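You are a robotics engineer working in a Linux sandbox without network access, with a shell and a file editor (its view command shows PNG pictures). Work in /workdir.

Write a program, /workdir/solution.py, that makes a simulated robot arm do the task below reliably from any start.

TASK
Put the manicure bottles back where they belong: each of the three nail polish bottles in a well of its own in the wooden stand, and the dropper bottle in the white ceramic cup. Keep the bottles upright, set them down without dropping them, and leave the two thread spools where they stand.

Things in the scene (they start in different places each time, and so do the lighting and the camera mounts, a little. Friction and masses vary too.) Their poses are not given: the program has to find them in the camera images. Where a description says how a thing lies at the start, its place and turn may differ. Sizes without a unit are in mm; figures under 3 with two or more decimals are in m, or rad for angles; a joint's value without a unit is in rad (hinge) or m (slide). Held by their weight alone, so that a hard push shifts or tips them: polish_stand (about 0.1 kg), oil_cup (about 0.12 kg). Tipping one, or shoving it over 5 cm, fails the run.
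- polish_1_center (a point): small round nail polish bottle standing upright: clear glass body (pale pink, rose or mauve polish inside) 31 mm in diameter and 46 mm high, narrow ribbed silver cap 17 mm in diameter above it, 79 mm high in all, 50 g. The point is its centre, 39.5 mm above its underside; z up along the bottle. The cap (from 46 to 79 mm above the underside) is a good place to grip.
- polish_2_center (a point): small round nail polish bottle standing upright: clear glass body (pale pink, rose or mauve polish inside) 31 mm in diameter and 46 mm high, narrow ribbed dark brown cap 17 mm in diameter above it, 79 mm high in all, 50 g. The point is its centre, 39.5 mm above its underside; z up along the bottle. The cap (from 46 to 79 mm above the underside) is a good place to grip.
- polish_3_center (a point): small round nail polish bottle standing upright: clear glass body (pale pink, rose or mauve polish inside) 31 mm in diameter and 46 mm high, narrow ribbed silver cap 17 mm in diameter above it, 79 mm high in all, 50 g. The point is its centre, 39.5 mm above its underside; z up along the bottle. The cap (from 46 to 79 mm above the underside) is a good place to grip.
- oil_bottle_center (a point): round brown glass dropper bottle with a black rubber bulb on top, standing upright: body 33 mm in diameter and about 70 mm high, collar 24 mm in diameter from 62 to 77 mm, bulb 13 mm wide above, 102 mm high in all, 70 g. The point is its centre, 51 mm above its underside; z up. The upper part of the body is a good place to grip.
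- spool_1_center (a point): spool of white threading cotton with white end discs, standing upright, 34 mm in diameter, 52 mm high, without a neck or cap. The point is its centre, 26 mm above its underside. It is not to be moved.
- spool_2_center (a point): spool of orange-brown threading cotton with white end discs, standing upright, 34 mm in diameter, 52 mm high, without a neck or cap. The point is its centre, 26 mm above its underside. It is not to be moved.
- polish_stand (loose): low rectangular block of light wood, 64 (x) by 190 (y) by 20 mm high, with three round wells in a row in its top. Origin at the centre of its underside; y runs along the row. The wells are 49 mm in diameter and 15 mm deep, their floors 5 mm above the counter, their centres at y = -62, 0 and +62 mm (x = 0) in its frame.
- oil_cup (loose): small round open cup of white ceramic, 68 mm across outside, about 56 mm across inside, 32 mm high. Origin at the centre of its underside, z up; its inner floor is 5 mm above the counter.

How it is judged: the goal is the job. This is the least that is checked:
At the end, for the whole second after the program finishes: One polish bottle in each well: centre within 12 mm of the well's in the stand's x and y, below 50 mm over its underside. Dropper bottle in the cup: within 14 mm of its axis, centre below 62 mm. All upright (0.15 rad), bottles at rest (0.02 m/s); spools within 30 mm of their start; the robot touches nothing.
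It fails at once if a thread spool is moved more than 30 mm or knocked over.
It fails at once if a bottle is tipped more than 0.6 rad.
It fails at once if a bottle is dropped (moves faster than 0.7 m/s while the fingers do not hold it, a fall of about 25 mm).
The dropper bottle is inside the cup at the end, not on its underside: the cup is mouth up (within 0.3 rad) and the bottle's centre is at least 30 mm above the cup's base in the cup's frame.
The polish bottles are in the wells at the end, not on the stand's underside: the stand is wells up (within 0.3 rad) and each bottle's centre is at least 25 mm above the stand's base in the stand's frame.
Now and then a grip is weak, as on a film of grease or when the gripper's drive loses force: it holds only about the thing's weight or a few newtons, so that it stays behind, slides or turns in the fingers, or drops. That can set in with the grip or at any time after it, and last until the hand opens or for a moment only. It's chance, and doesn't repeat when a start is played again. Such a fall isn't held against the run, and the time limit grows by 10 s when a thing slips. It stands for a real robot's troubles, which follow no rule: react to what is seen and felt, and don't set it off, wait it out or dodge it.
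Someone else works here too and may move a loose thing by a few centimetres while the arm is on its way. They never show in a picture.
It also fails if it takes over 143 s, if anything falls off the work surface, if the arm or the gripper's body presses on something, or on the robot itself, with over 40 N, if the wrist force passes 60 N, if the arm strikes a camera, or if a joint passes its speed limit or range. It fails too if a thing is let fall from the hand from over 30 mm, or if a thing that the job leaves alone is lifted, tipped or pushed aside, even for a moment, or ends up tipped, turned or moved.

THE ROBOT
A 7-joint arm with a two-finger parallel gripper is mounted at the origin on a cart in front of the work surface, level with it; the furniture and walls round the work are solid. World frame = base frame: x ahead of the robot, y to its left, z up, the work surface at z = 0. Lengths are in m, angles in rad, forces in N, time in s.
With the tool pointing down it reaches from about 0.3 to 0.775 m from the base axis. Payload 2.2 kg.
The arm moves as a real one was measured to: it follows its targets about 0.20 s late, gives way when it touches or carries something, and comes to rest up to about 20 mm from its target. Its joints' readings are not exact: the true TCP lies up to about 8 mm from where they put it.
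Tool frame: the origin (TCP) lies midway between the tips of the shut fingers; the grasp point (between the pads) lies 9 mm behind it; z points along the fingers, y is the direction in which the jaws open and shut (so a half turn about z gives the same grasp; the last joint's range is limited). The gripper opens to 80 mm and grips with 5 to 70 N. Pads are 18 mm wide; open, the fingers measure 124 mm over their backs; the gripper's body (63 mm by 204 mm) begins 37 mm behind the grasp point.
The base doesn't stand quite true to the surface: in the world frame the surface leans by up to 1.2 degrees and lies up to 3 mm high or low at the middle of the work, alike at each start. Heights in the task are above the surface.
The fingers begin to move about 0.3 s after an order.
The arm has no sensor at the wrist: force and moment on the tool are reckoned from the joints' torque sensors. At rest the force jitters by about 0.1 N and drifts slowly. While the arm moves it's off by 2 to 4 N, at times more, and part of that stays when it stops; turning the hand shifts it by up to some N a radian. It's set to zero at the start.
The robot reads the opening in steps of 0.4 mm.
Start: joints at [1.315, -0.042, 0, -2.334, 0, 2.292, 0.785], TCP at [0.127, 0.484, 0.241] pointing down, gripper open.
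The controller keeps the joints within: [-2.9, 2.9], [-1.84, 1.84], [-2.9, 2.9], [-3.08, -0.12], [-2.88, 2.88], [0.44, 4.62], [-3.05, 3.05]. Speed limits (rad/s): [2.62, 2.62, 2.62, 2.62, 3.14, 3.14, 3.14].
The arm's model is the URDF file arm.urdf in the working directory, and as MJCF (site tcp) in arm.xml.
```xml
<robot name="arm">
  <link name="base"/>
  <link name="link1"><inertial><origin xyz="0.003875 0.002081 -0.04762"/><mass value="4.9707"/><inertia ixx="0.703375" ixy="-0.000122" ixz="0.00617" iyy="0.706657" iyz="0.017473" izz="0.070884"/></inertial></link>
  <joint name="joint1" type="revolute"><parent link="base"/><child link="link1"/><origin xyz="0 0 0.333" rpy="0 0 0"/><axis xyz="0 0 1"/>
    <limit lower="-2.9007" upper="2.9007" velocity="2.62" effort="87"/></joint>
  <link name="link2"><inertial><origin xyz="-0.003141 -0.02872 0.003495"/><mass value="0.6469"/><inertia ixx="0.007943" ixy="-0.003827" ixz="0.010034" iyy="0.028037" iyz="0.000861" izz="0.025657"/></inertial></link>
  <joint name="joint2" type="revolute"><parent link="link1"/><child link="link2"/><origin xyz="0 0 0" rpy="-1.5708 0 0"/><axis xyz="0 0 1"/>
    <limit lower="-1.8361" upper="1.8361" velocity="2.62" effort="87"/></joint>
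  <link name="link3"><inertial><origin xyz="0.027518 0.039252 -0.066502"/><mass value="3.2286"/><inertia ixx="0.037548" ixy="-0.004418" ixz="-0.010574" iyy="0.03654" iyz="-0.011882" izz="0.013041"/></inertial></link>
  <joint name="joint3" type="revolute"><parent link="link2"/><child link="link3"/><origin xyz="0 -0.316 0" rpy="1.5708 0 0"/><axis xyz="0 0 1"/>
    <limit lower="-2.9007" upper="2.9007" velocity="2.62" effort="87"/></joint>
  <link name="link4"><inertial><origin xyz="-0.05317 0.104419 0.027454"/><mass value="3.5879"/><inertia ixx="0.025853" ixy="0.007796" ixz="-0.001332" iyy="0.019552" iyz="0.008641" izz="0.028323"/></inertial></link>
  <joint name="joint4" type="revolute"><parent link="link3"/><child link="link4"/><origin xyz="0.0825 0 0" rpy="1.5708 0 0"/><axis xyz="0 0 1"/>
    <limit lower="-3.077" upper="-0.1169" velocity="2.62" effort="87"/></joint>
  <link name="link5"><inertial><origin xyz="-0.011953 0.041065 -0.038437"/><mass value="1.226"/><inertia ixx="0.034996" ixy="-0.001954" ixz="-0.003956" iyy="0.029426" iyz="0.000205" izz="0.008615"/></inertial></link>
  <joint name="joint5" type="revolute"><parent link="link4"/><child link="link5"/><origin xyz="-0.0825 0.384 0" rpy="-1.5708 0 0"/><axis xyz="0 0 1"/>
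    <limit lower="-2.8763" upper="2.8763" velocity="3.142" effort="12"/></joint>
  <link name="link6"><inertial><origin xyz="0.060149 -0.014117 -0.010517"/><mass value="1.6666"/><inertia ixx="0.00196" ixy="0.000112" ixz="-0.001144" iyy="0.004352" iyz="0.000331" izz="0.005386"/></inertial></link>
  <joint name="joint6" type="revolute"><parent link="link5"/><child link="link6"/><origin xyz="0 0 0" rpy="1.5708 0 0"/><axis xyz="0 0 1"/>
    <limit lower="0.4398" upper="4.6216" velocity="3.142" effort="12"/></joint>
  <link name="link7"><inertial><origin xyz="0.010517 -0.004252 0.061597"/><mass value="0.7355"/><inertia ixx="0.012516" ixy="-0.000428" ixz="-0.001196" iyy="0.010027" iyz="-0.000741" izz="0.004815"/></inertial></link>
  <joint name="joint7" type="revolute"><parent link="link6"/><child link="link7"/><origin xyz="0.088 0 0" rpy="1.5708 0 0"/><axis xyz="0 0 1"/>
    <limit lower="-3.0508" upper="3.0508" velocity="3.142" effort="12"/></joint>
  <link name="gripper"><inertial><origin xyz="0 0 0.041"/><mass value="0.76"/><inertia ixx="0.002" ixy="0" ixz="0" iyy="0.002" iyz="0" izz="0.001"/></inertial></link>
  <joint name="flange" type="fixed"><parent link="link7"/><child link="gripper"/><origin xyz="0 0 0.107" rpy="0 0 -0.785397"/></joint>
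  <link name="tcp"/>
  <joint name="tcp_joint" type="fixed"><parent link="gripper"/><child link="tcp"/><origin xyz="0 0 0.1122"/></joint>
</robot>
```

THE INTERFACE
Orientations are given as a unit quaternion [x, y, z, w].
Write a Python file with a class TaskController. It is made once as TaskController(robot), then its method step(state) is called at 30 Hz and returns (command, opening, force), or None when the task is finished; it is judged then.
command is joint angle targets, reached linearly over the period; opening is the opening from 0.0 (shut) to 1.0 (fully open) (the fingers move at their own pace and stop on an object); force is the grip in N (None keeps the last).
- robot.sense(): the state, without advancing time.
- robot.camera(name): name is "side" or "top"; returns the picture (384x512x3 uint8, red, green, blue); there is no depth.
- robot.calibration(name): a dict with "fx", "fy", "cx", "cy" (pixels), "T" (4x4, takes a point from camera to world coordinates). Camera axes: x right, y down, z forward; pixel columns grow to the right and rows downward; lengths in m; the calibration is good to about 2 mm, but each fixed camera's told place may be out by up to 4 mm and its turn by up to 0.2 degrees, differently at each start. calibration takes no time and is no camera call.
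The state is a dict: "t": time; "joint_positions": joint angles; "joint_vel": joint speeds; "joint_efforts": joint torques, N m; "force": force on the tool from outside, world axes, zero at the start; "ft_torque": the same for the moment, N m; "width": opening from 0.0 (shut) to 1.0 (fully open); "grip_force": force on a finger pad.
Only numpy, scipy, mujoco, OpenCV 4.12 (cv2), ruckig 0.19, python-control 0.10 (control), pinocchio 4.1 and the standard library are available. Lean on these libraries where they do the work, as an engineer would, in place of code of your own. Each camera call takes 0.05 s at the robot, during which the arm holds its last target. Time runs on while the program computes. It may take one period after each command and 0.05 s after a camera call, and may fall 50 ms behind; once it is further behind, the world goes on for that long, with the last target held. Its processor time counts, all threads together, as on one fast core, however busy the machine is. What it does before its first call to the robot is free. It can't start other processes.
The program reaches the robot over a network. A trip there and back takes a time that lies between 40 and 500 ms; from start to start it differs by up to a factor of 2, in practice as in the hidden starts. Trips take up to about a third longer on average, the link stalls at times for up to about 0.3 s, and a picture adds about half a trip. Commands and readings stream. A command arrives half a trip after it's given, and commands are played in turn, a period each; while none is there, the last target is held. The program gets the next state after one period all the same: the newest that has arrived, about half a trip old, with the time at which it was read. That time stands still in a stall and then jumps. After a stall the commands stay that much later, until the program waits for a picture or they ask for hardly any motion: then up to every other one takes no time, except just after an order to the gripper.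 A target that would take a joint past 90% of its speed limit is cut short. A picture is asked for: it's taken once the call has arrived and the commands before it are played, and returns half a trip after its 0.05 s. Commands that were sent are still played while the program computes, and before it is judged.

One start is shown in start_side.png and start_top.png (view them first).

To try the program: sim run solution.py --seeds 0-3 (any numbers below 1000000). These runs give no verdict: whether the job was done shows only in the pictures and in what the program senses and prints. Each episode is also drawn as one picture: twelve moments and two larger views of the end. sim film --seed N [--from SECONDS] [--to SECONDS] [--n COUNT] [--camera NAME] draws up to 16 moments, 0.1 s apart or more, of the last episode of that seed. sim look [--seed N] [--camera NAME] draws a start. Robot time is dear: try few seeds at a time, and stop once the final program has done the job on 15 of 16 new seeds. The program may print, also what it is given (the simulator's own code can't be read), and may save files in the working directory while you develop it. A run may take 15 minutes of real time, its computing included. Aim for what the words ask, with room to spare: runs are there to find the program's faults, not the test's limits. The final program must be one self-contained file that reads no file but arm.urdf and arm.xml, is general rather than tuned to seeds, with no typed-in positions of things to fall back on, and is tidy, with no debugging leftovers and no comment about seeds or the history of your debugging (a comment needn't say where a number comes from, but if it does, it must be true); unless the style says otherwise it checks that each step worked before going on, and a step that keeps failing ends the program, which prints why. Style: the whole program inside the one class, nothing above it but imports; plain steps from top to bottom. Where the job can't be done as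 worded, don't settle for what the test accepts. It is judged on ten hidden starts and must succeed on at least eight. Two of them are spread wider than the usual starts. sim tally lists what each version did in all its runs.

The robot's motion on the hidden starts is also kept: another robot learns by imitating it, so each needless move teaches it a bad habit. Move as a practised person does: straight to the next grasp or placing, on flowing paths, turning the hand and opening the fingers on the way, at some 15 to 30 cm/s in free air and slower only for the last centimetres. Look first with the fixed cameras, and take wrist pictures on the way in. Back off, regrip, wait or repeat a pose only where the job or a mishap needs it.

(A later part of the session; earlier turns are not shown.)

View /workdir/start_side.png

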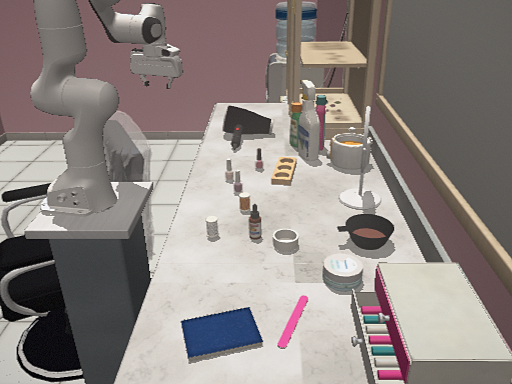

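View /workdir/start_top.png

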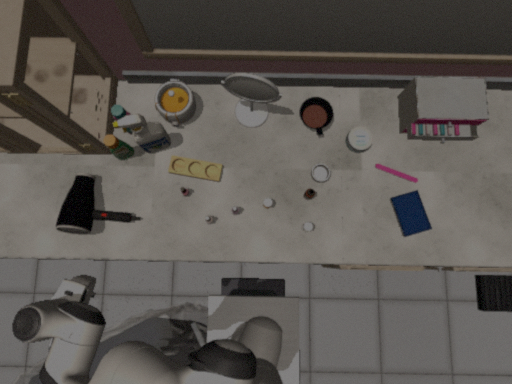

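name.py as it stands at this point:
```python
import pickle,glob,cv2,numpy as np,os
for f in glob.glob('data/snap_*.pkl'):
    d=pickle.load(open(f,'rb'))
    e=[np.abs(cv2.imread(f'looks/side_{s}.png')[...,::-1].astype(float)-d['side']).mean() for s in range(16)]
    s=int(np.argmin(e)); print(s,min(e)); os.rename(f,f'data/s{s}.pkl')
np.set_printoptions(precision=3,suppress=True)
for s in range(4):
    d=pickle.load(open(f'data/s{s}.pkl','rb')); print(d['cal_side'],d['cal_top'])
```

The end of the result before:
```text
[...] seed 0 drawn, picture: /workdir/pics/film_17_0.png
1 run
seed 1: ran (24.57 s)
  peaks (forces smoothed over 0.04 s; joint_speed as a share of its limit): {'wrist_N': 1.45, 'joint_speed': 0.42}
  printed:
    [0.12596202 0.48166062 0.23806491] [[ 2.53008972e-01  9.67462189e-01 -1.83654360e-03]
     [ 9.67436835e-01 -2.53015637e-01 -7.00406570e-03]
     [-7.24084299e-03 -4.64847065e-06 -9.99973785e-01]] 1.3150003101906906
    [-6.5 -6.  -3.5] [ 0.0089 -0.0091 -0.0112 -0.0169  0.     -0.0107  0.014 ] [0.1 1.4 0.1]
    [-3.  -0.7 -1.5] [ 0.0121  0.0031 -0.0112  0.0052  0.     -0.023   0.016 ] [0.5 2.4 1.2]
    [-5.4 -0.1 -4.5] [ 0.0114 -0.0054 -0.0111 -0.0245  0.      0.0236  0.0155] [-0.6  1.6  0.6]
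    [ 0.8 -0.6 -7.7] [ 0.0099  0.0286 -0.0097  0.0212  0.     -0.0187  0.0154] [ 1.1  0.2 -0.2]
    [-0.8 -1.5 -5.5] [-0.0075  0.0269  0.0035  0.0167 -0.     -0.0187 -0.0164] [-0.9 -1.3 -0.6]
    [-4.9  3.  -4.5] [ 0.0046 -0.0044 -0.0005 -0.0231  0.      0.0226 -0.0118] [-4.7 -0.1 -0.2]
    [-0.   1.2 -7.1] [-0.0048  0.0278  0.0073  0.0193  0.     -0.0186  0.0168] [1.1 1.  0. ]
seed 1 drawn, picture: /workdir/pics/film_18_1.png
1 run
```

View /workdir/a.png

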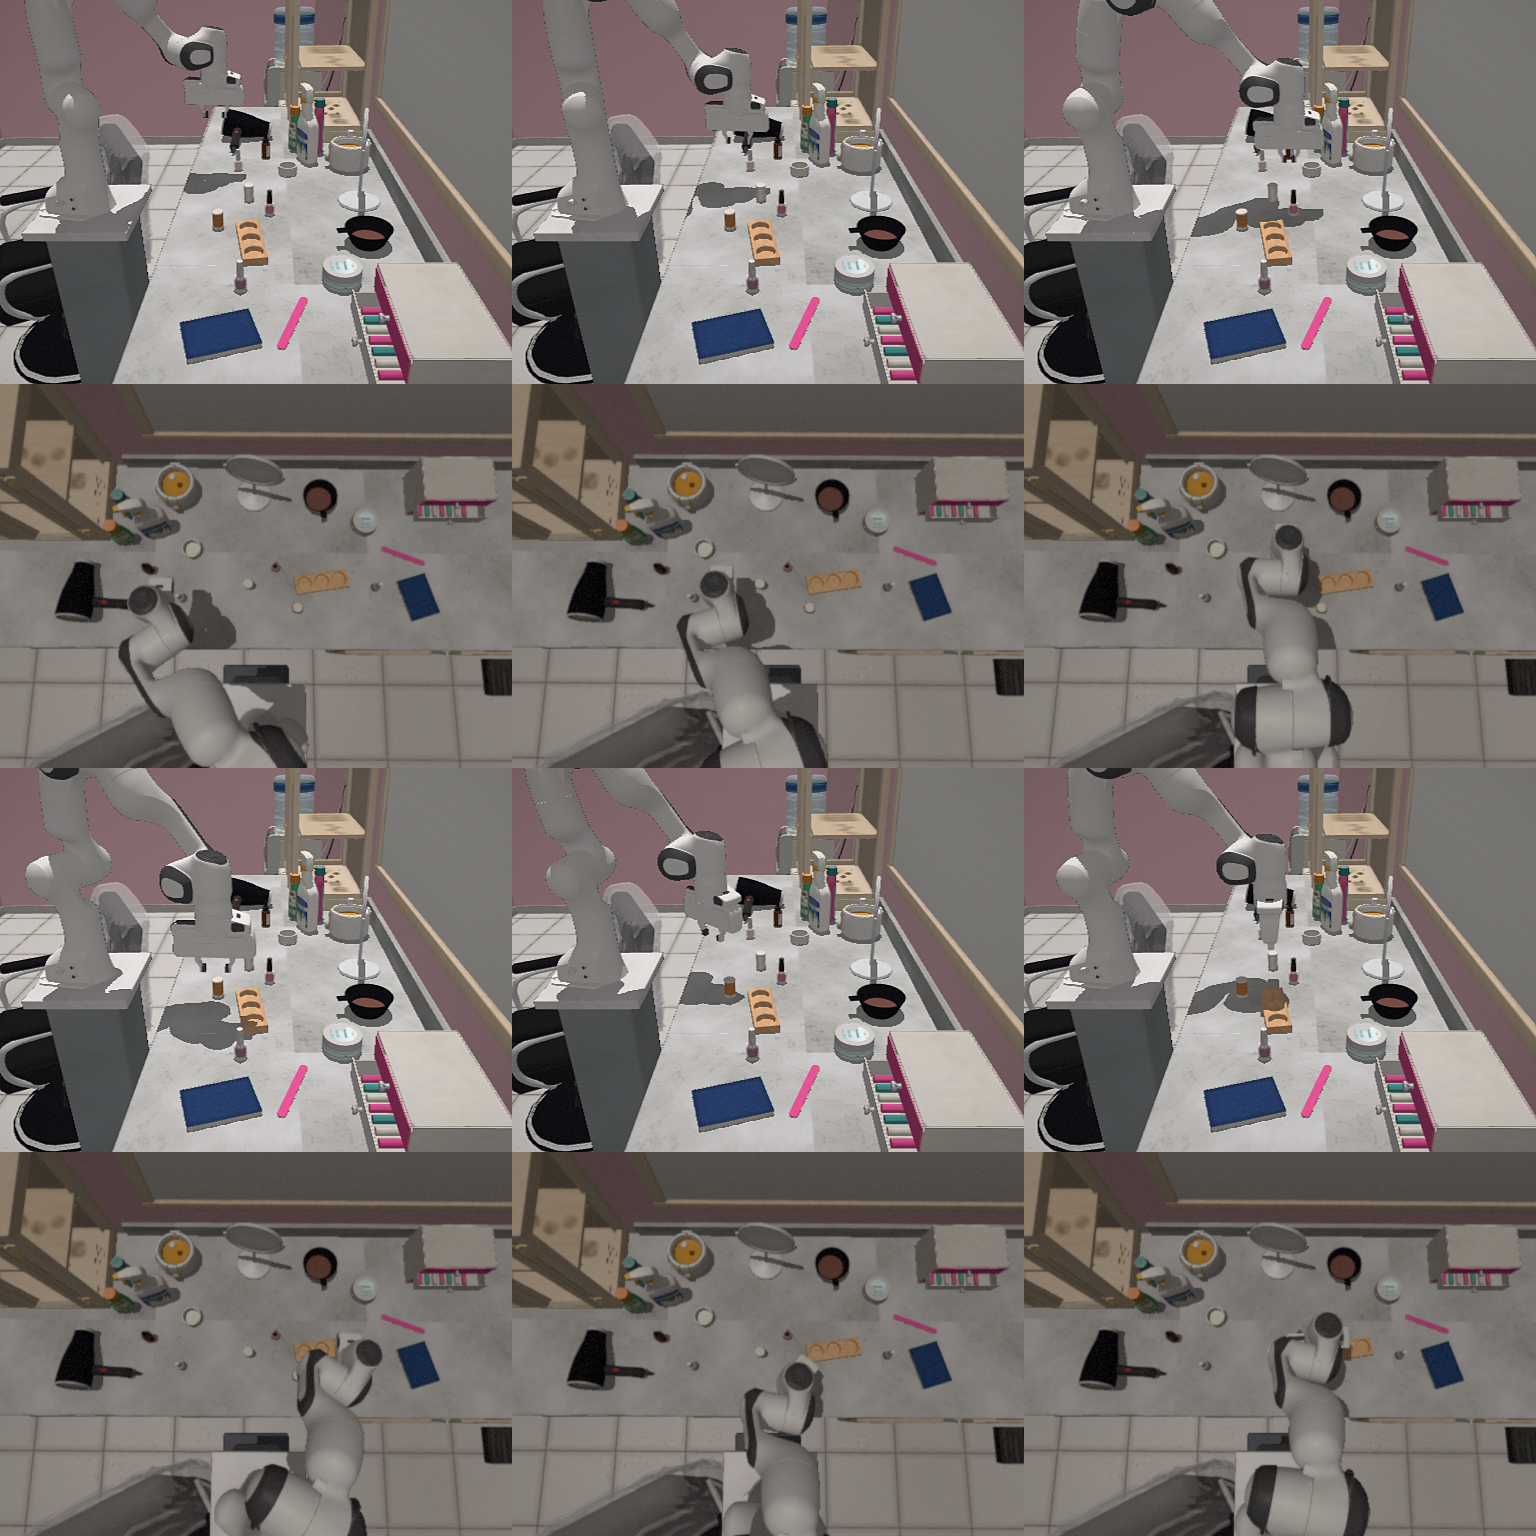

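```bash
cd /workdir; cat > ut.py <<'E'
import pickle,cv2,numpy as np,mujoco
np.set_printoptions(precision=4,suppress=True,linewidth=170)
m=mujoco.MjModel.from_xml_path('arm.xml'); d=mujoco.MjData(m)
def fk(q):
    d.qpos[:]=q; mujoco.mj_kinematics(m,d); return d.site_xpos[0].copy(), d.site_xmat[0].reshape(3,3).copy()
def proj(c,P):
    T=np.array(c['T']); X=(np.asarray(P)-T[:3,3])@T[:3,:3]
    return np.stack([c['fx']*X[...,0]/X[...,2]+c['cx'],c['fy']*X[...,1]/X[...,2]+c['cy']],-1)
def back(c,uv,z=0):
    T=np.array(c['T']); r=T[:3,:3]@[(uv[0]-c['cx'])/c['fx'],(uv[1]-c['cy'])/c['fy'],1]; return T[:3,3]+r*(z-T[2,3])/r[2]
def crop(im,uv,h,k,pts=(),gain=1):
    u,v=np.round(uv).astype(int); im=cv2.copyMakeBorder(im,h,h,h,h,0); c=im[v:v+2*h,u:u+2*h,::-1]
    c=cv2.resize(np.clip(c*float(gain),0,255).astype(np.uint8),None,fx=k,fy=k,interpolation=0)
    for p in pts: cv2.circle(c,tuple(np.round((p-[u-h,v-h]+.5)*k).astype(int).tolist()),1,(0,255,0),-1)
    return c
def load(f): return pickle.load(open(f,'rb'))
E
python -c "
from ut import *
rows=[]
for s in (0,1):
  log,pics=load(f'data/p{s}.pkl')
  r=[[],[],[]]
  for P in pics[:6]:
    p,R=fk(P['st']['joint_positions']); w=P['st']['width']*.04
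    pts=[p+R@[x,y,z] for x in(-.009,.009) for y in(-w,w) for z in(0,-.018)]
    r[0].append(crop(P['side'],proj(P['cal_side'],p+[0,0,.015]),20,8,proj(P['cal_side'],pts)))
    pts=[p+R@[0,0,-z] for z in(.28,.29,.30,.31)]
    r[1].append(crop(P['side'],proj(P['cal_side'],pts[2]),20,8,proj(P['cal_side'],pts)))
    r[2].append(crop(P['top'],proj(P['cal_top'],pts[2]),20,8,proj(P['cal_top'],pts),1.6))
  rows+=[np.hstack(x) for x in r]
cv2.imwrite('a.png',np.vstack(rows))
for st,o in log[85:175:3]: print(round(st['t'],3),o[0][[0,1,3,5,6]],np.array(st['joint_positions'])-o[0],st['width'])
"; python -c "import matplotlib"
```

View /workdir/a.png

```text
2.775 [ 0.6349 -0.0456 -2.4639  2.4182 -0.1496] [ 0.0089 -0.0091 -0.0112 -0.0169  0.     -0.0107  0.014 ] 0.5976645962732919
3.383 [ 0.6333 -0.0457 -2.465   2.4192 -0.1512] [ 0.0106 -0.009  -0.0112 -0.0158 -0.     -0.0117  0.0157] 0.5976645962732919
3.475 [ 0.6269 -0.0462 -2.4692  2.423  -0.1576] [ 0.0169 -0.0085 -0.0112 -0.0116  0.     -0.0155  0.022 ] 0.5976645962732919
3.575 [ 0.614  -0.0469 -2.4775  2.4307 -0.1705] [ 0.0298 -0.0078 -0.0112 -0.0033  0.     -0.0231  0.0349] 0.5976645962732919
3.683 [ 0.5939 -0.0474 -2.4898  2.4424 -0.1906] [ 0.0499 -0.0073 -0.0112  0.0089  0.     -0.0348  0.0546] 0.5976645962732919
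3.783 [ 0.5671 -0.047  -2.5047  2.4577 -0.2174] [ 0.0761 -0.0074 -0.0112  0.0239 -0.     -0.05    0.0796] 0.5976645962732919
3.875 [ 0.5349 -0.045  -2.5207  2.4757 -0.2496] [ 0.1034 -0.008  -0.0112  0.0399  0.     -0.0667  0.1061] 0.5976645962732919
3.992 [ 0.4992 -0.0408 -2.536   2.4953 -0.2853] [ 0.1227 -0.0087 -0.0112  0.0529  0.     -0.0805  0.1252] 0.5976645962732919
4.075 [ 0.4626 -0.0345 -2.5493  2.5148 -0.3219] [ 0.1404 -0.0122 -0.0112  0.0596  0.     -0.0911  0.1432] 0.5976645962732919
4.175 [ 0.4276 -0.0266 -2.5596  2.533  -0.3569] [ 0.1458 -0.0167 -0.0112  0.0576  0.     -0.0943  0.1496] 0.5976645962732919
4.275 [ 0.397  -0.0183 -2.5669  2.5486 -0.3875] [ 0.1419 -0.0211 -0.0112  0.0502  0.     -0.0919  0.1466] 0.5976645962732919
4.392 [ 0.3726 -0.0107 -2.5715  2.5608 -0.4118] [ 0.1228 -0.0228 -0.0112  0.0377  0.     -0.0814  0.1284] 0.5976645962732919
4.483 [ 0.3558 -0.005  -2.5741  2.5692 -0.4287] [ 0.1057 -0.0228 -0.0112  0.0285  0.     -0.0723  0.1119] 0.5976645962732919
4.575 [ 0.3464 -0.0017 -2.5754  2.5737 -0.4381] [ 0.0836 -0.0197 -0.0112  0.0202  0.     -0.0609  0.0902] 0.5976645962732919
4.683 [ 0.3432 -0.0005 -2.5758  2.5753 -0.4413] [ 0.0553 -0.0129 -0.0112  0.0126  0.     -0.0466  0.062 ] 0.5976645962732919
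4.783 [ 0.3429 -0.0004 -2.5758  2.5754 -0.4416] [ 0.0337 -0.0064 -0.0112  0.0081  0.     -0.0357  0.0403] 0.5976645962732919
4.883 [ 0.3429 -0.0004 -2.5758  2.5754 -0.4416] [ 0.0197 -0.0012 -0.0111  0.0059  0.     -0.0285  0.0259] 0.5976645962732919
4.975 [ 0.3429 -0.0004 -2.5758  2.5754 -0.4416] [ 0.0135  0.0017 -0.0112  0.0052  0.     -0.025   0.019 ] 0.5976645962732919
5.083 [ 0.3429 -0.0004 -2.5758  2.5754 -0.4416] [ 0.0121  0.003  -0.0112  0.0052  0.     -0.0235  0.0166] 0.5976645962732919
5.183 [ 0.3429 -0.0004 -2.5758  2.5754 -0.4416] [ 0.0121  0.0031 -0.0111  0.0052  0.     -0.0232  0.0162] 0.5976645962732919
5.283 [ 0.3429 -0.0004 -2.5758  2.5754 -0.4416] [ 0.0121  0.0031 -0.0112  0.0052  0.     -0.0231  0.0161] 0.5976645962732919
5.383 [ 0.3429 -0.0004 -2.5758  2.5754 -0.4416] [ 0.0121  0.0031 -0.0112  0.0052  0.     -0.023   0.016 ] 0.5976645962732919
5.483 [ 0.3429 -0.0004 -2.5758  2.5754 -0.4416] [ 0.0121  0.0031 -0.0112  0.0052  0.     -0.023   0.016 ] 0.5976645962732919
5.55 [ 0.3429 -0.0004 -2.5758  2.5754 -0.4416] [ 0.012   0.0031 -0.0112  0.0052  0.     -0.023   0.016 ] 0.5976645962732919
5.683 [ 0.3429 -0.0004 -2.5758  2.5754 -0.4416] [ 0.0121  0.0031 -0.0111  0.0052  0.     -0.023   0.016 ] 0.5976645962732919
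5.783 [ 0.3429 -0.0004 -2.5758  2.5754 -0.4416] [ 0.0121  0.0031 -0.0112  0.0052  0.     -0.023   0.016 ] 0.5976645962732919
5.883 [ 0.3429 -0.0004 -2.5758  2.5754 -0.4416] [ 0.0121  0.0031 -0.0111  0.0051  0.     -0.023   0.016 ] 0.5976645962732919
5.975 [ 0.3429 -0.0004 -2.5758  2.5754 -0.4416] [ 0.0121  0.0031 -0.0112  0.0051  0.     -0.023   0.016 ] 0.5976645962732919
6.067 [ 0.3429 -0.0004 -2.5758  2.5754 -0.4416] [ 0.0121  0.0031 -0.0111  0.0051  0.     -0.023   0.0159] 0.5976645962732919
6.675 [ 0.3418  0.0001 -2.5752  2.5753 -0.4427] [ 0.0132  0.0026 -0.0112  0.0045  0.     -0.0229  0.0171] 0.5976645962732919
```

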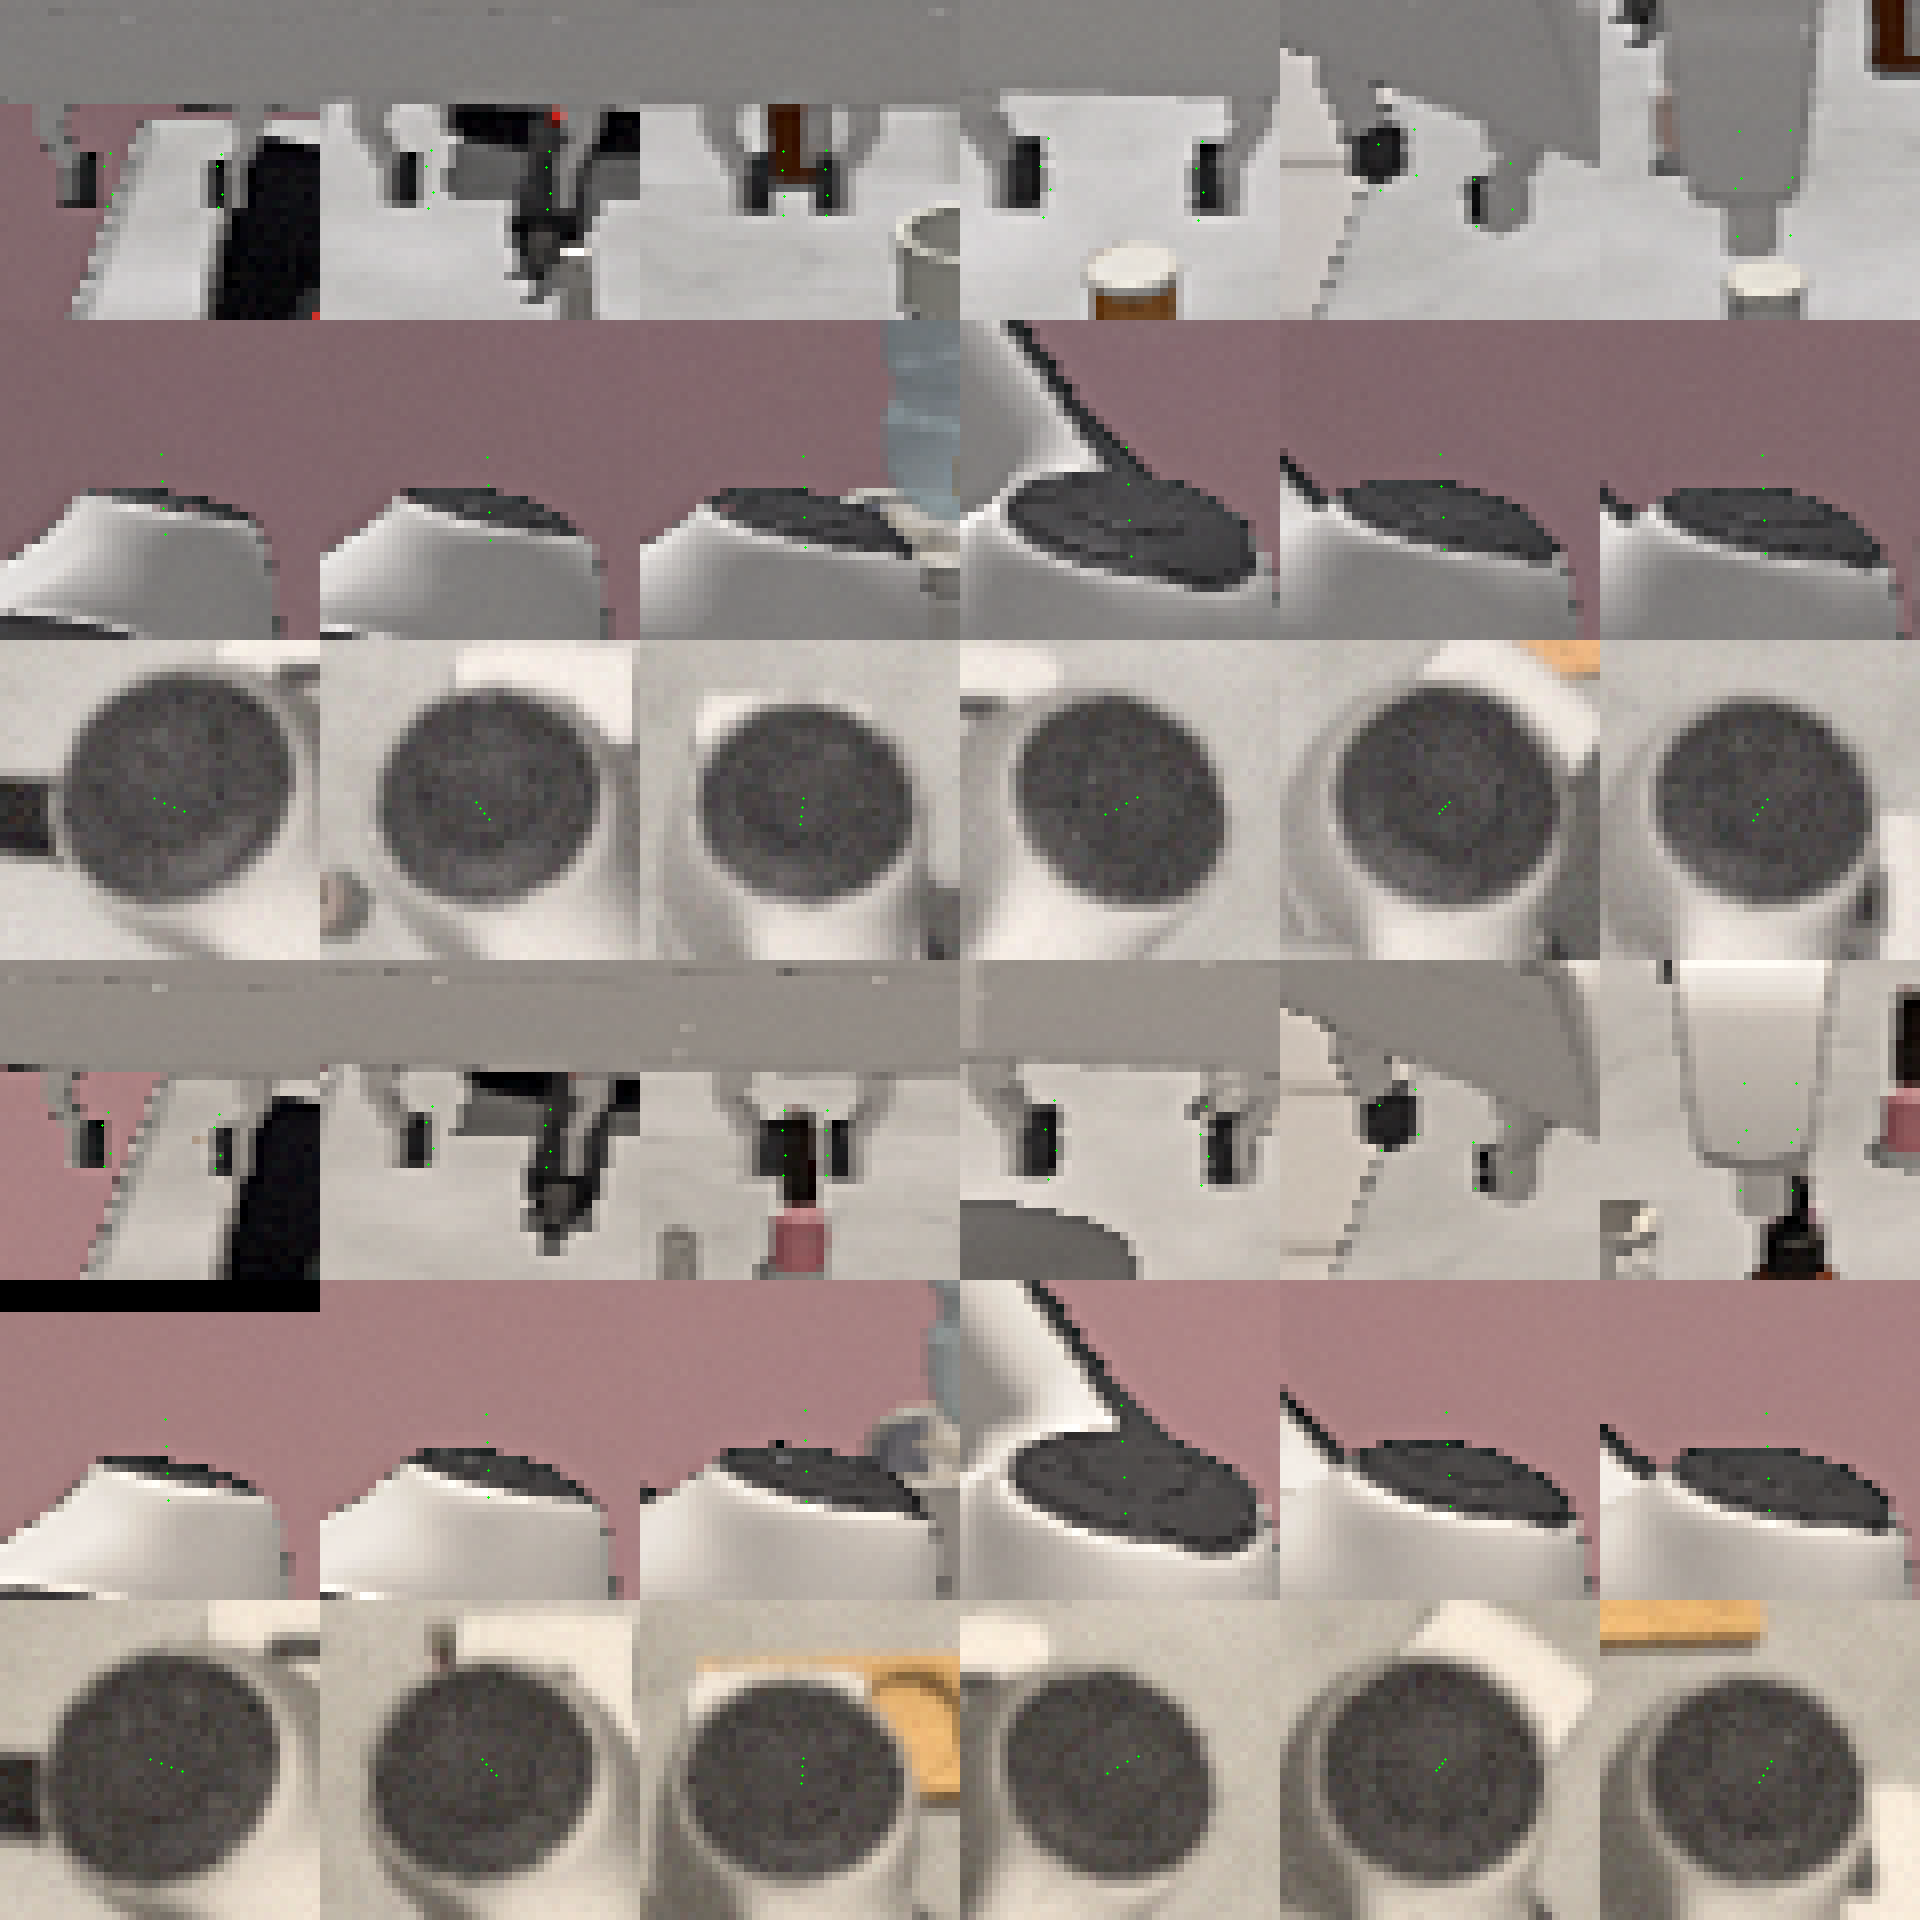

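```bash
cd /workdir; cat > ident.py <<'E'
from ut import *
from scipy.optimize import least_squares
from scipy.signal import savgol_filter
log,pics=load('data/p0.pkl'); log=log[:-1]
t=np.array([s['t'] for s,o in log]); Q=np.array([s['joint_positions'] for s,o in log]); V=np.array([s['joint_vel'] for s,o in log]); TAU=np.array([s['joint_efforts'] for s,o in log]); C=np.array([o[0] for s,o in log])
Js=[];G=[];Ms=[]
for q in Q:
    d.qpos[:]=q; d.qvel[:]=0; mujoco.mj_forward(m,d); J=np.zeros((6,7)); mujoco.mj_jacBody(m,d,J[:3],J[3:],m.body('gripper').id); Js.append(J); G.append(d.qfrc_bias.copy()); M=np.zeros((7,7))
    for i in range(7): mujoco.mj_mulM(m,d,M[i],np.eye(7)[i])
    Ms.append(M)
Js=np.array(Js);G=np.array(G);Ms=np.array(Ms)
A=np.zeros_like(V)
for k in range(7):
    s=slice(85*k+1,85*k+85); tt,ii=np.unique(t[s],return_index=True); A[s]=np.array([np.interp(t[s],tt,np.gradient(V[s][ii,j],tt)) for j in range(7)]).T
def E(delay):
    e=np.zeros_like(Q)
    for k in range(7):
        s=slice(85*k+1,85*k+85); n=np.arange(84)/30; tc=n+np.percentile(t[s]-n,70)+delay
        e[s]=np.array([np.interp(t[s],tc,C[s,j]) for j in range(7)]).T-Q[s]
    return e
def KK(kq,kx): return np.diag(kq)+np.einsum('nij,i,nik->njk',Js,np.repeat(kx,3),Js)
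mv=lambda a,b:np.einsum('nij,nj->ni',a,b)
ok=np.arange(len(t))%85>0
def ctl(x): return mv(KK(x[:7],x[7:9]),E(x[18]))-mv(KK(x[9:16],x[16:18]),V)
x0=np.r_[40,30,50,25,35,25,10,750,15,4,6,5,5,3,2,1,37,2,.1]
for i in range(86,170,6): print((TAU-G)[i].round(2),ctl(x0)[i].round(2),V[i].round(2))
W=(np.abs(V)>.015)*ok[:,None]
def res(x): return np.r_[((ctl(x)-mv(Ms,A)-x[19:26]*np.sign(V)-x[26:33])*W).ravel(),(x[:7]-x0[:7])*5,(x[7:18]/x0[7:18]-1)*.2,x[19:]*.01]
r=least_squares(res,np.r_[x0,np.ones(7)*.5,np.zeros(7)],x_scale='jac',loss='soft_l1',f_scale=.2); x=r.x
print(x[:9],x[9:18],x[18],x[19:26],x[26:],sep='\n'); print(np.sqrt((r.fun[:W.size].reshape(W.shape)**2).sum(0)/(1+W.sum(0))),W.sum(0))
print([round(s['width'],2) for s,o in log[170:200]])
E
python ident.py; python -c "
from ut import *
rows=[]
for s in (0,1,10,11):
    D=load(f'data/s{s}.pkl'); rows.append(np.hstack([cv2.resize(D['side'][135:305,180:310,::-1],None,fx=5,fy=5,interpolation=0),cv2.resize(cv2.convertScaleAbs(np.rot90(D['top'][150:260,135:395,::-1],-1).copy(),alpha=1.6),(360,850),interpolation=2)]))
cv2.imwrite('a.png',np.vstack([np.hstack(rows[:2]),np.hstack(rows[2:])]))"
```

View /workdir/a.png

```text
Traceback (most recent call last):
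  File "/workdir/ident.py", line 26, in <module>
    for i in range(86,170,6): print((TAU-G)[i].round(2),ctl(x0)[i].round(2),V[i].round(2))
                                                        ~~~^^^^
  File "/workdir/ident.py", line 24, in ctl
    def ctl(x): return mv(KK(x[:7],x[7:9]),E(x[18]))-mv(KK(x[9:16],x[16:18]),V)
                                           ~^^^^^^^
  File "/workdir/ident.py", line 18, in E
    s=slice(85*k+1,85*k+85); n=np.arange(84)/30; tc=n+np.percentile(t[s]-n,70)+delay
                                                                    ~~~~^~
ValueError: operands could not be broadcast together with shapes (83,) (84,)
```

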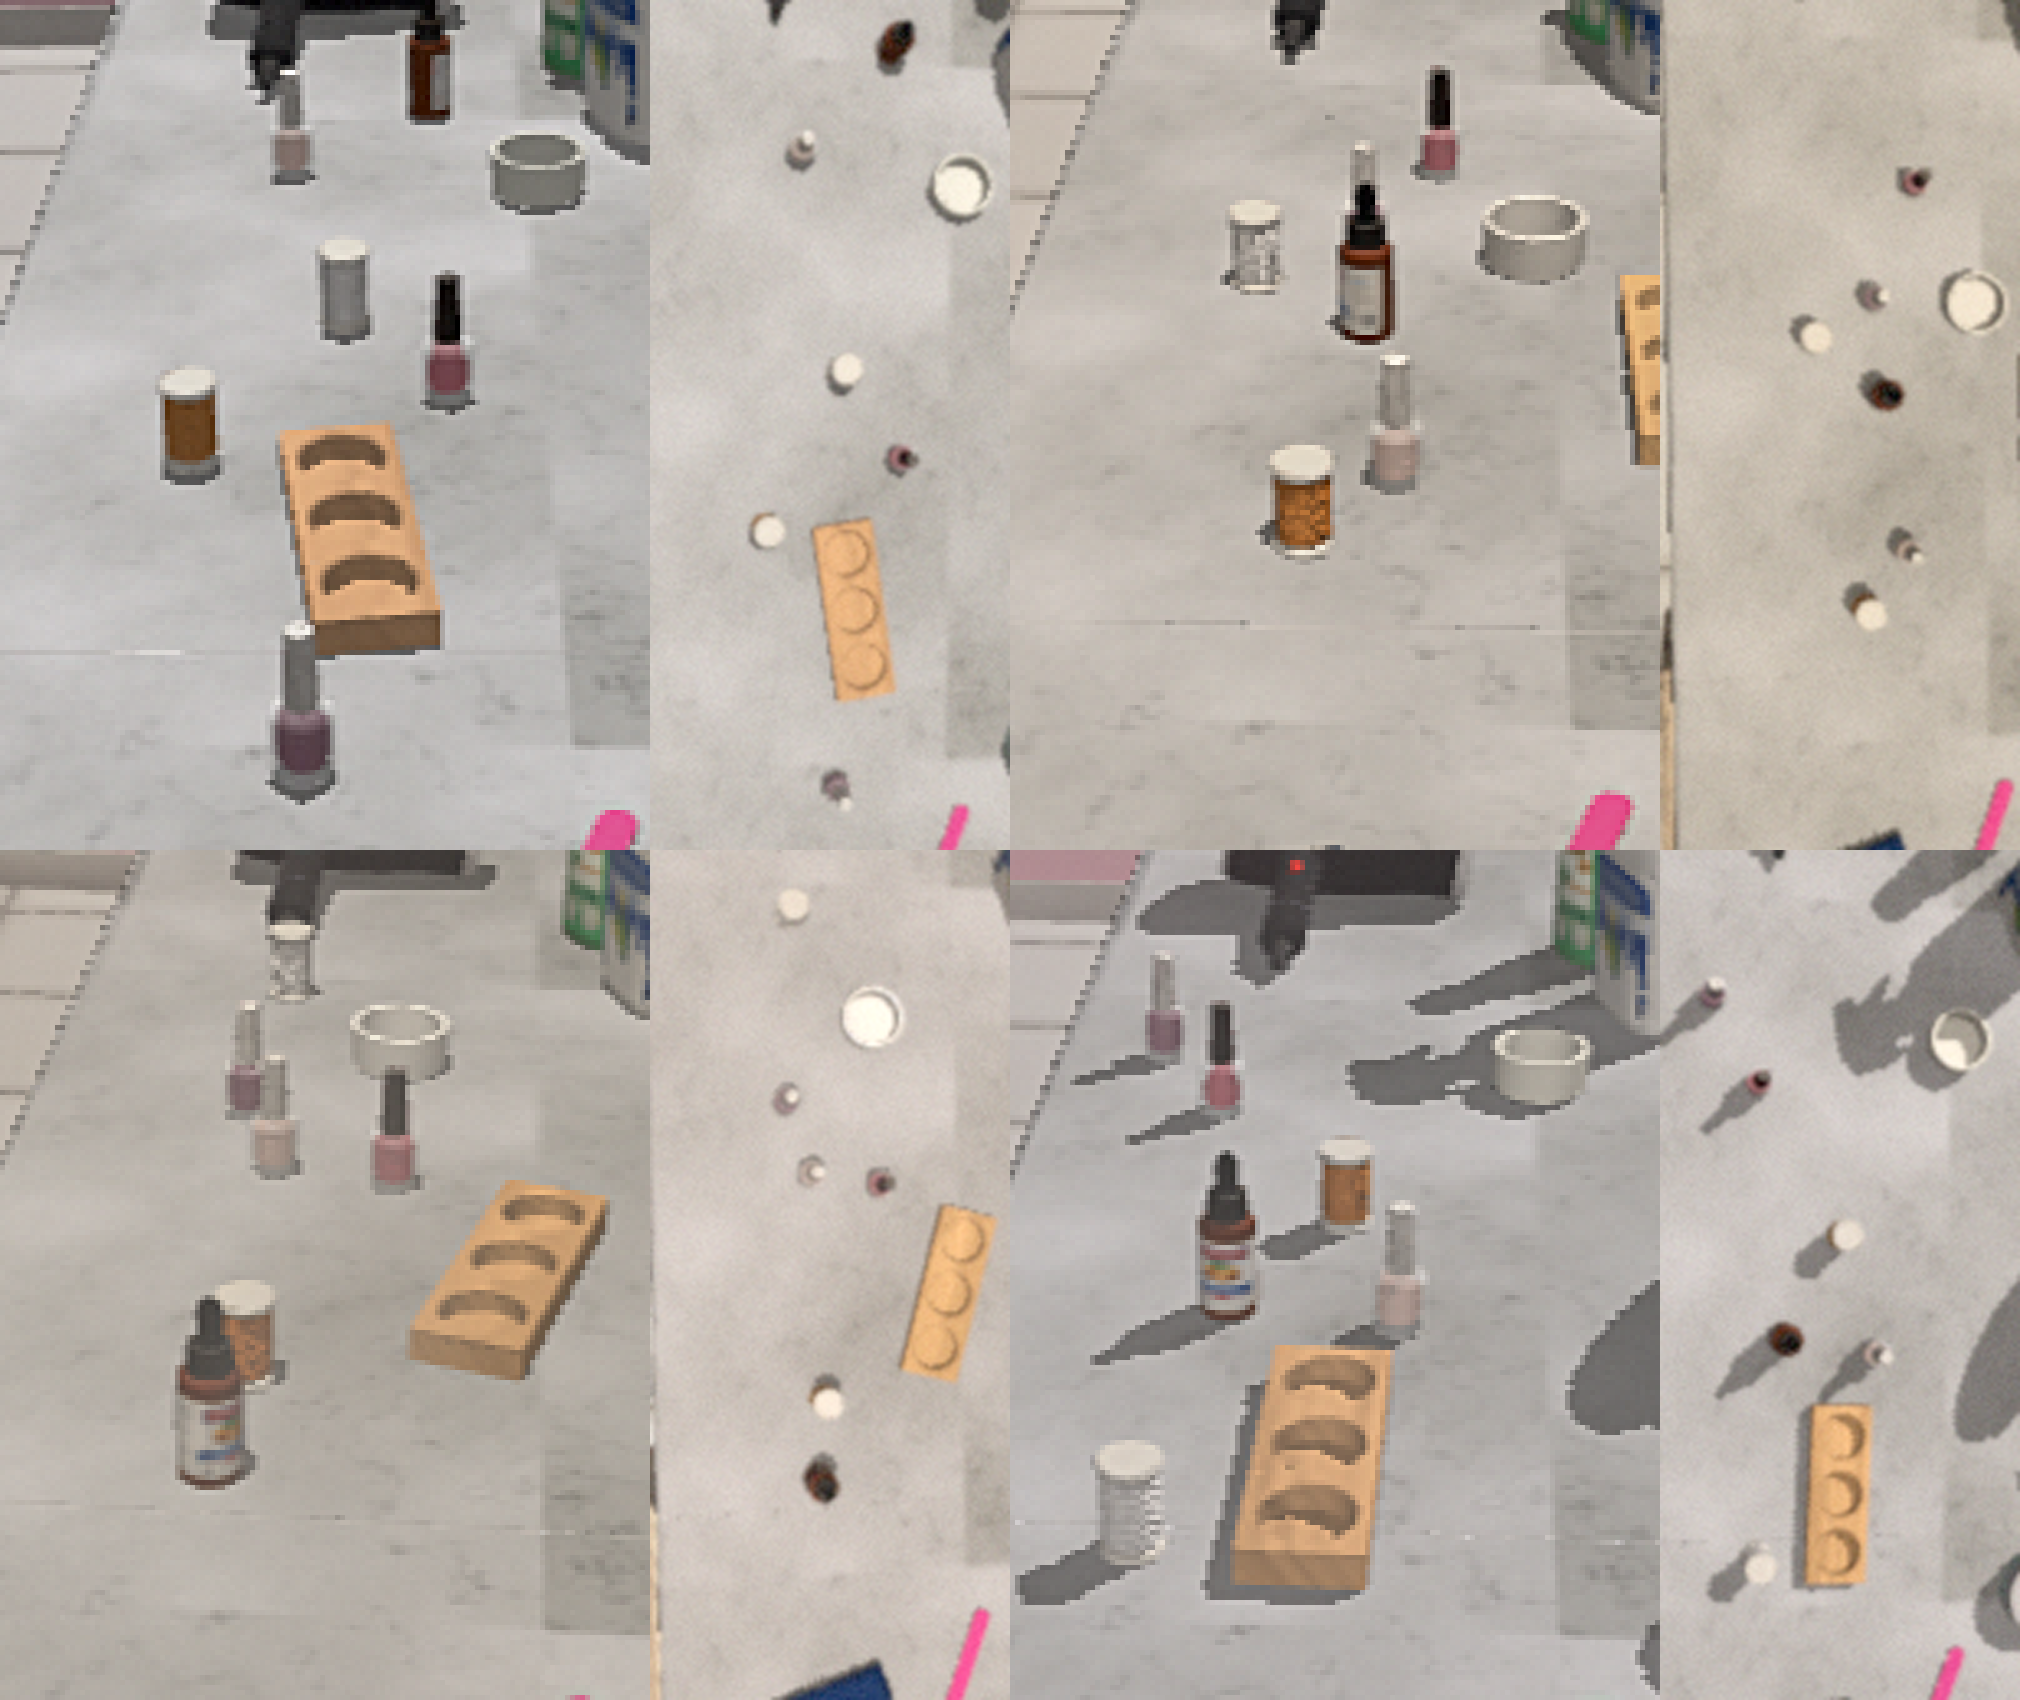

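```bash
cd /workdir; sed -i 's/; log=log\[:-1\]//' ident.py; python ident.py; python -c "
from ut import *
D=load('data/s0.pkl')
cv2.imwrite('a.png',np.hstack([cv2.resize(D['side'][70:300,200:400,::-1],None,fx=4,fy=4),cv2.resize(cv2.convertScaleAbs(D['top'][50:280,90:400,::-1],alpha=1.6),None,fx=4,fy=4)]))"
```

View /workdir/a.png

```text
[-0.52 -1.22  0.4   2.92 -0.45  1.05 -0.46] [ 0.25 -1.29  1.14  3.42 -0.18  1.31 -0.38] [-0. -0.  0.  0. -0. -0.  0.]
[-0.57 -1.2   0.31  2.95 -0.45  1.06 -0.4 ] [-0.25 -1.15  0.75  3.17 -0.2   1.3  -0.41] [-0. -0. -0.  0.  0. -0. -0.]
[-1.74 -1.23 -0.43  2.73 -0.29  1.3  -0.38] [-4.98  0.29 -3.06  0.58 -0.2   1.08 -0.56] [-0.01  0.   -0.   -0.   -0.    0.   -0.03]
[-2.34 -0.29 -1.08  1.07 -0.42  1.4  -0.33] [-9.62  2.1  -6.97 -3.18 -0.26  0.67 -0.76] [-0.14  0.03 -0.   -0.02  0.    0.05 -0.14]
[-2.32 -0.37 -1.31  0.51 -0.5   0.99 -0.45] [-12.6    3.25  -9.61  -4.57  -0.23   0.51  -0.89] [-0.31  0.04  0.   -0.13 -0.    0.16 -0.3 ]
[-1.07 -0.34 -0.27  0.83 -0.38  1.1  -0.4 ] [-11.39   3.03  -8.66  -3.52  -0.15   0.65  -0.87] [-0.38  0.05 -0.   -0.14 -0.    0.2  -0.37]
[-0.77 -0.46 -0.17  0.81 -0.52  1.   -0.44] [-7.49  1.79 -5.49 -1.7  -0.11  0.85 -0.7 ] [-0.33  0.07 -0.   -0.09 -0.    0.17 -0.33]
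[-0.23 -1.16  0.39  1.74 -0.41  1.44 -0.37] [-2.75  0.05 -1.55 -0.   -0.15  0.99 -0.49] [-0.2   0.06  0.   -0.04 -0.    0.1  -0.2 ]
[-0.44 -1.27  0.43  1.65 -0.37  1.39 -0.4 ] [-0.27 -1.03  0.65  0.82 -0.18  1.06 -0.37] [-0.05  0.03  0.   -0.   -0.    0.03 -0.06]
[-1.   -1.41  0.02  2.01 -0.37  1.56 -0.36] [-0.39 -0.92  0.63  0.79 -0.19  1.04 -0.39] [-0. -0.  0.  0.  0.  0. -0.]
[-0.84 -1.23  0.16  2.06 -0.36  1.65 -0.36] [-0.44 -0.96  0.6   0.82 -0.17  1.05 -0.37] [ 0.  0. -0. -0. -0. -0. -0.]
[-0.82 -1.24  0.23  2.05 -0.36  1.57 -0.3 ] [-0.41 -0.92  0.61  0.79 -0.18  1.03 -0.38] [ 0. -0.  0. -0. -0.  0. -0.]
[-0.82 -1.27  0.21  2.03 -0.33  1.64 -0.38] [-0.4  -0.98  0.63  0.84 -0.18  1.06 -0.38] [ 0.  0. -0. -0. -0. -0. -0.]
[-0.74 -1.31  0.25  2.06 -0.32  1.62 -0.33] [-0.38 -0.93  0.63  0.79 -0.18  1.05 -0.38] [-0. -0.  0.  0. -0. -0. -0.]
[ 40.0031  29.9903  50.0003  24.9874  35.      24.9996   9.9783 226.9225   2.7438]
[ 7.5708  6.8212  5.4718  7.7299  3.      3.6053  1.6368 21.0067  0.4278]
0.1731017393832473
[ 0.5434  0.8058  1.0076  0.6588 -0.      0.4297  0.2137]
[-0.3139 -0.928  -0.3837  0.6569  0.      0.1407  0.0278]
[0.3597 0.2176 0.2998 0.3891 0.     0.066  0.169 ] [257 241  35 252   0 194 310]
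[0.6, 0.6, 0.6, 0.6, 0.6, 0.6, 0.6, 0.6, 0.6, 0.6, 0.6, 0.6, 0.6, 0.59, 0.55, 0.53, 0.49, 0.43, 0.4, 0.35, 0.32, 0.27, 0.24, 0.22, 0.21, 0.2, 0.2, 0.2, 0.2, 0.2]
```

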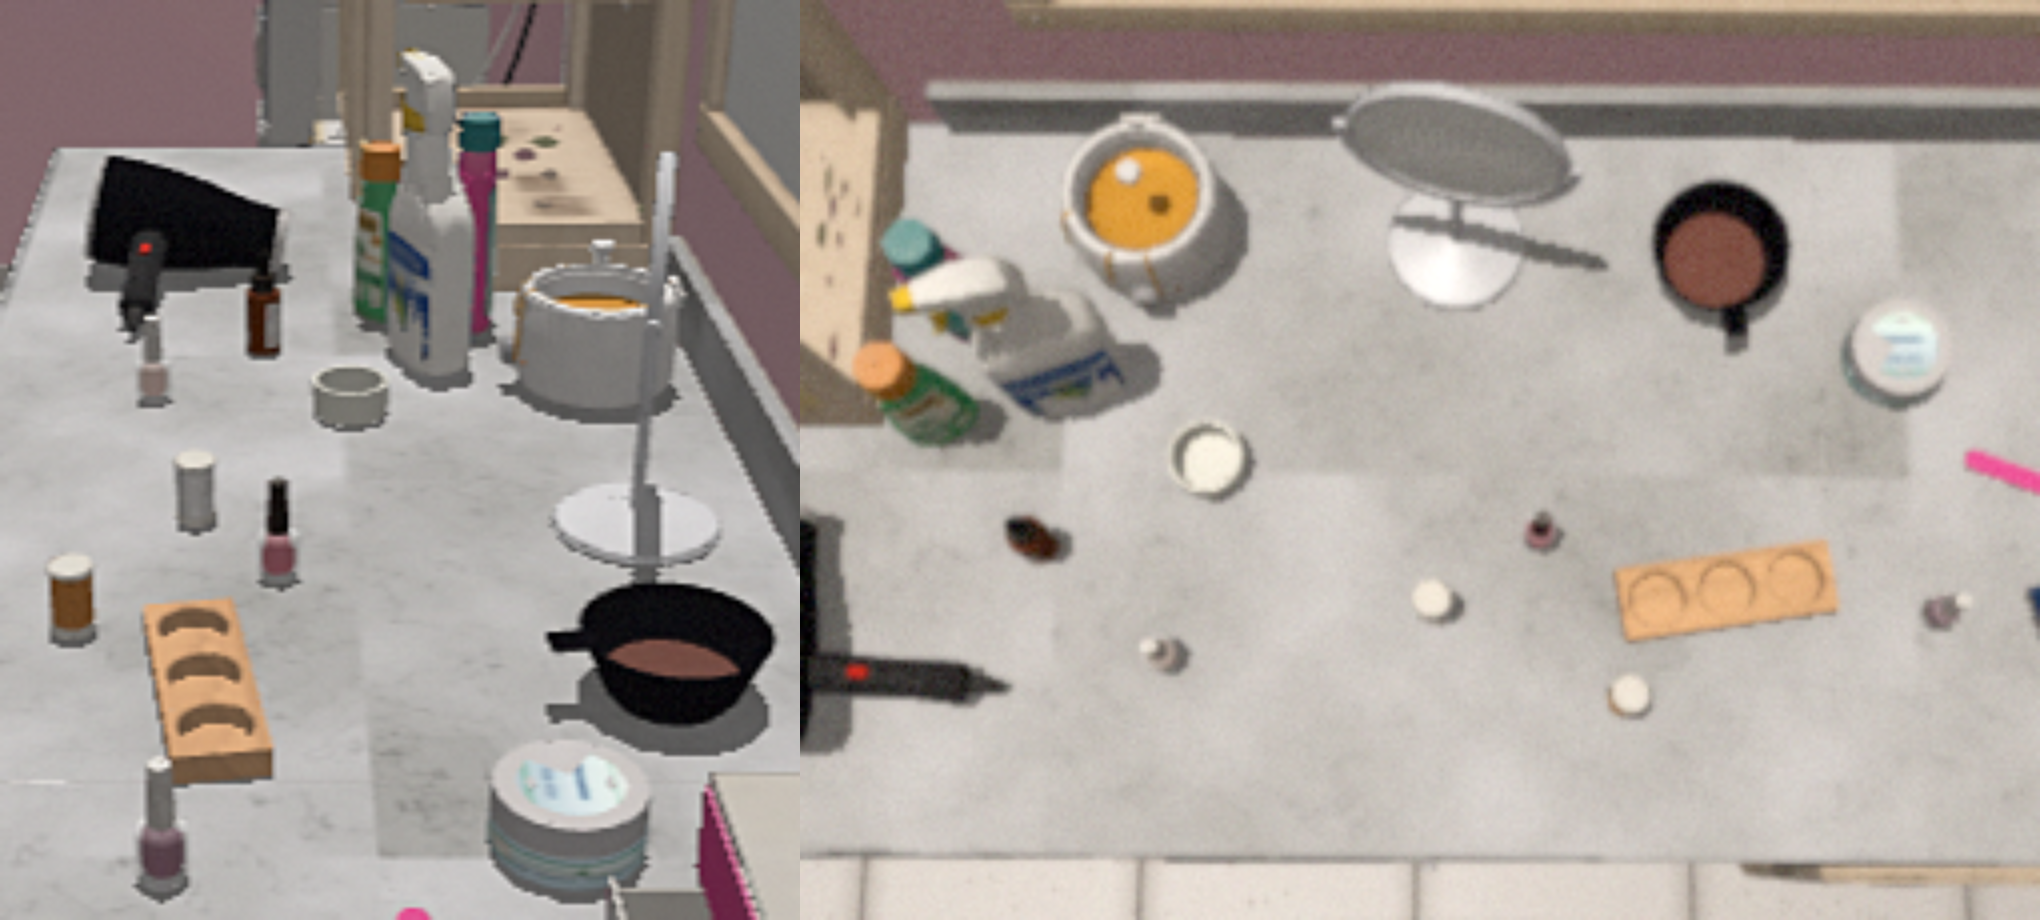

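```bash
cd /workdir; sed -i '/^for i in range(86/,$d' ident.py; cat >> ident.py <<'E'
for site in (0,1):
  if site:
    for i,q in enumerate(Q):
        d.qpos[:]=q; mujoco.mj_forward(m,d); mujoco.mj_jacSite(m,d,Js[i,:3],Js[i,3:],0)
  def res(x): return np.r_[((ctl(x)-(TAU-G)-x[19:26])*ok[:,None]).ravel(),(x[:18]/x0[:18]-1)*.3]
  r=least_squares(res,np.r_[x0,np.zeros(7)],x_scale='jac',loss='soft_l1',f_scale=.2); x=r.x
  print(x[:9],x[9:18],x[18],x[19:26],sep='\n'); print(r.fun[:Q.size].reshape(Q.shape).std(0))
  F=ctl(x)-mv(Ms,A); F2=TAU-G-mv(Ms,A)
  for j in range(7): print(j,[np.median(f[(s*V[:,j]>.01)&ok,j]).round(2) for f in(F,F2) for s in(1,-1)])
E
python ident.py 2>/dev/null
```

```text
[ 44.8144  30.5636  20.1724  12.7295  37.4088  43.7207   7.1136 275.5388   4.8398]
[ 7.1913  7.0039 -0.2589  2.8702  3.1791  8.3812  1.0939 31.782   0.7721]
0.1585581889366891
[-0.3475  0.7046 -0.3624 -1.1813  0.1712 -0.2419  0.1299]
[0.829  0.6733 0.8281 1.4246 0.2034 0.6599 0.1557]
0 [np.float64(0.93), np.float64(-1.33), np.float64(1.33), np.float64(-1.16)]
1 [np.float64(-0.18), np.float64(-2.09), np.float64(-0.8), np.float64(-2.69)]
2 [np.float64(0.81), np.float64(-1.88), np.float64(1.65), np.float64(-0.94)]
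3 [np.float64(1.9), np.float64(-0.13), np.float64(2.76), np.float64(0.85)]
4 [np.float64(nan), np.float64(nan), np.float64(nan), np.float64(nan)]
5 [np.float64(0.94), np.float64(-0.63), np.float64(1.15), np.float64(-0.97)]
6 [np.float64(0.33), np.float64(-0.24), np.float64(0.32), np.float64(-0.39)]
[ 48.4185  37.6764  19.0452   8.466   38.5269  53.5993   6.992  242.4787   4.4346]
[ 7.8222  7.8801 -9.3972  1.9238  3.443   9.8932  1.1101 28.0101  0.6897]
0.1549511056510072
[-0.3529  0.627  -0.3495 -0.98    0.1377  0.0369  0.1346]
[0.8108 0.6626 0.8295 1.4043 0.2066 0.6834 0.1572]
0 [np.float64(0.9), np.float64(-1.32), np.float64(1.33), np.float64(-1.16)]
1 [np.float64(-0.26), np.float64(-2.15), np.float64(-0.8), np.float64(-2.69)]
2 [np.float64(0.84), np.float64(-1.85), np.float64(1.65), np.float64(-0.94)]
3 [np.float64(2.02), np.float64(0.05), np.float64(2.76), np.float64(0.85)]
4 [np.float64(nan), np.float64(nan), np.float64(nan), np.float64(nan)]
5 [np.float64(1.17), np.float64(-0.65), np.float64(1.15), np.float64(-0.97)]
6 [np.float64(0.33), np.float64(-0.23), np.float64(0.32), np.float64(-0.39)]
```

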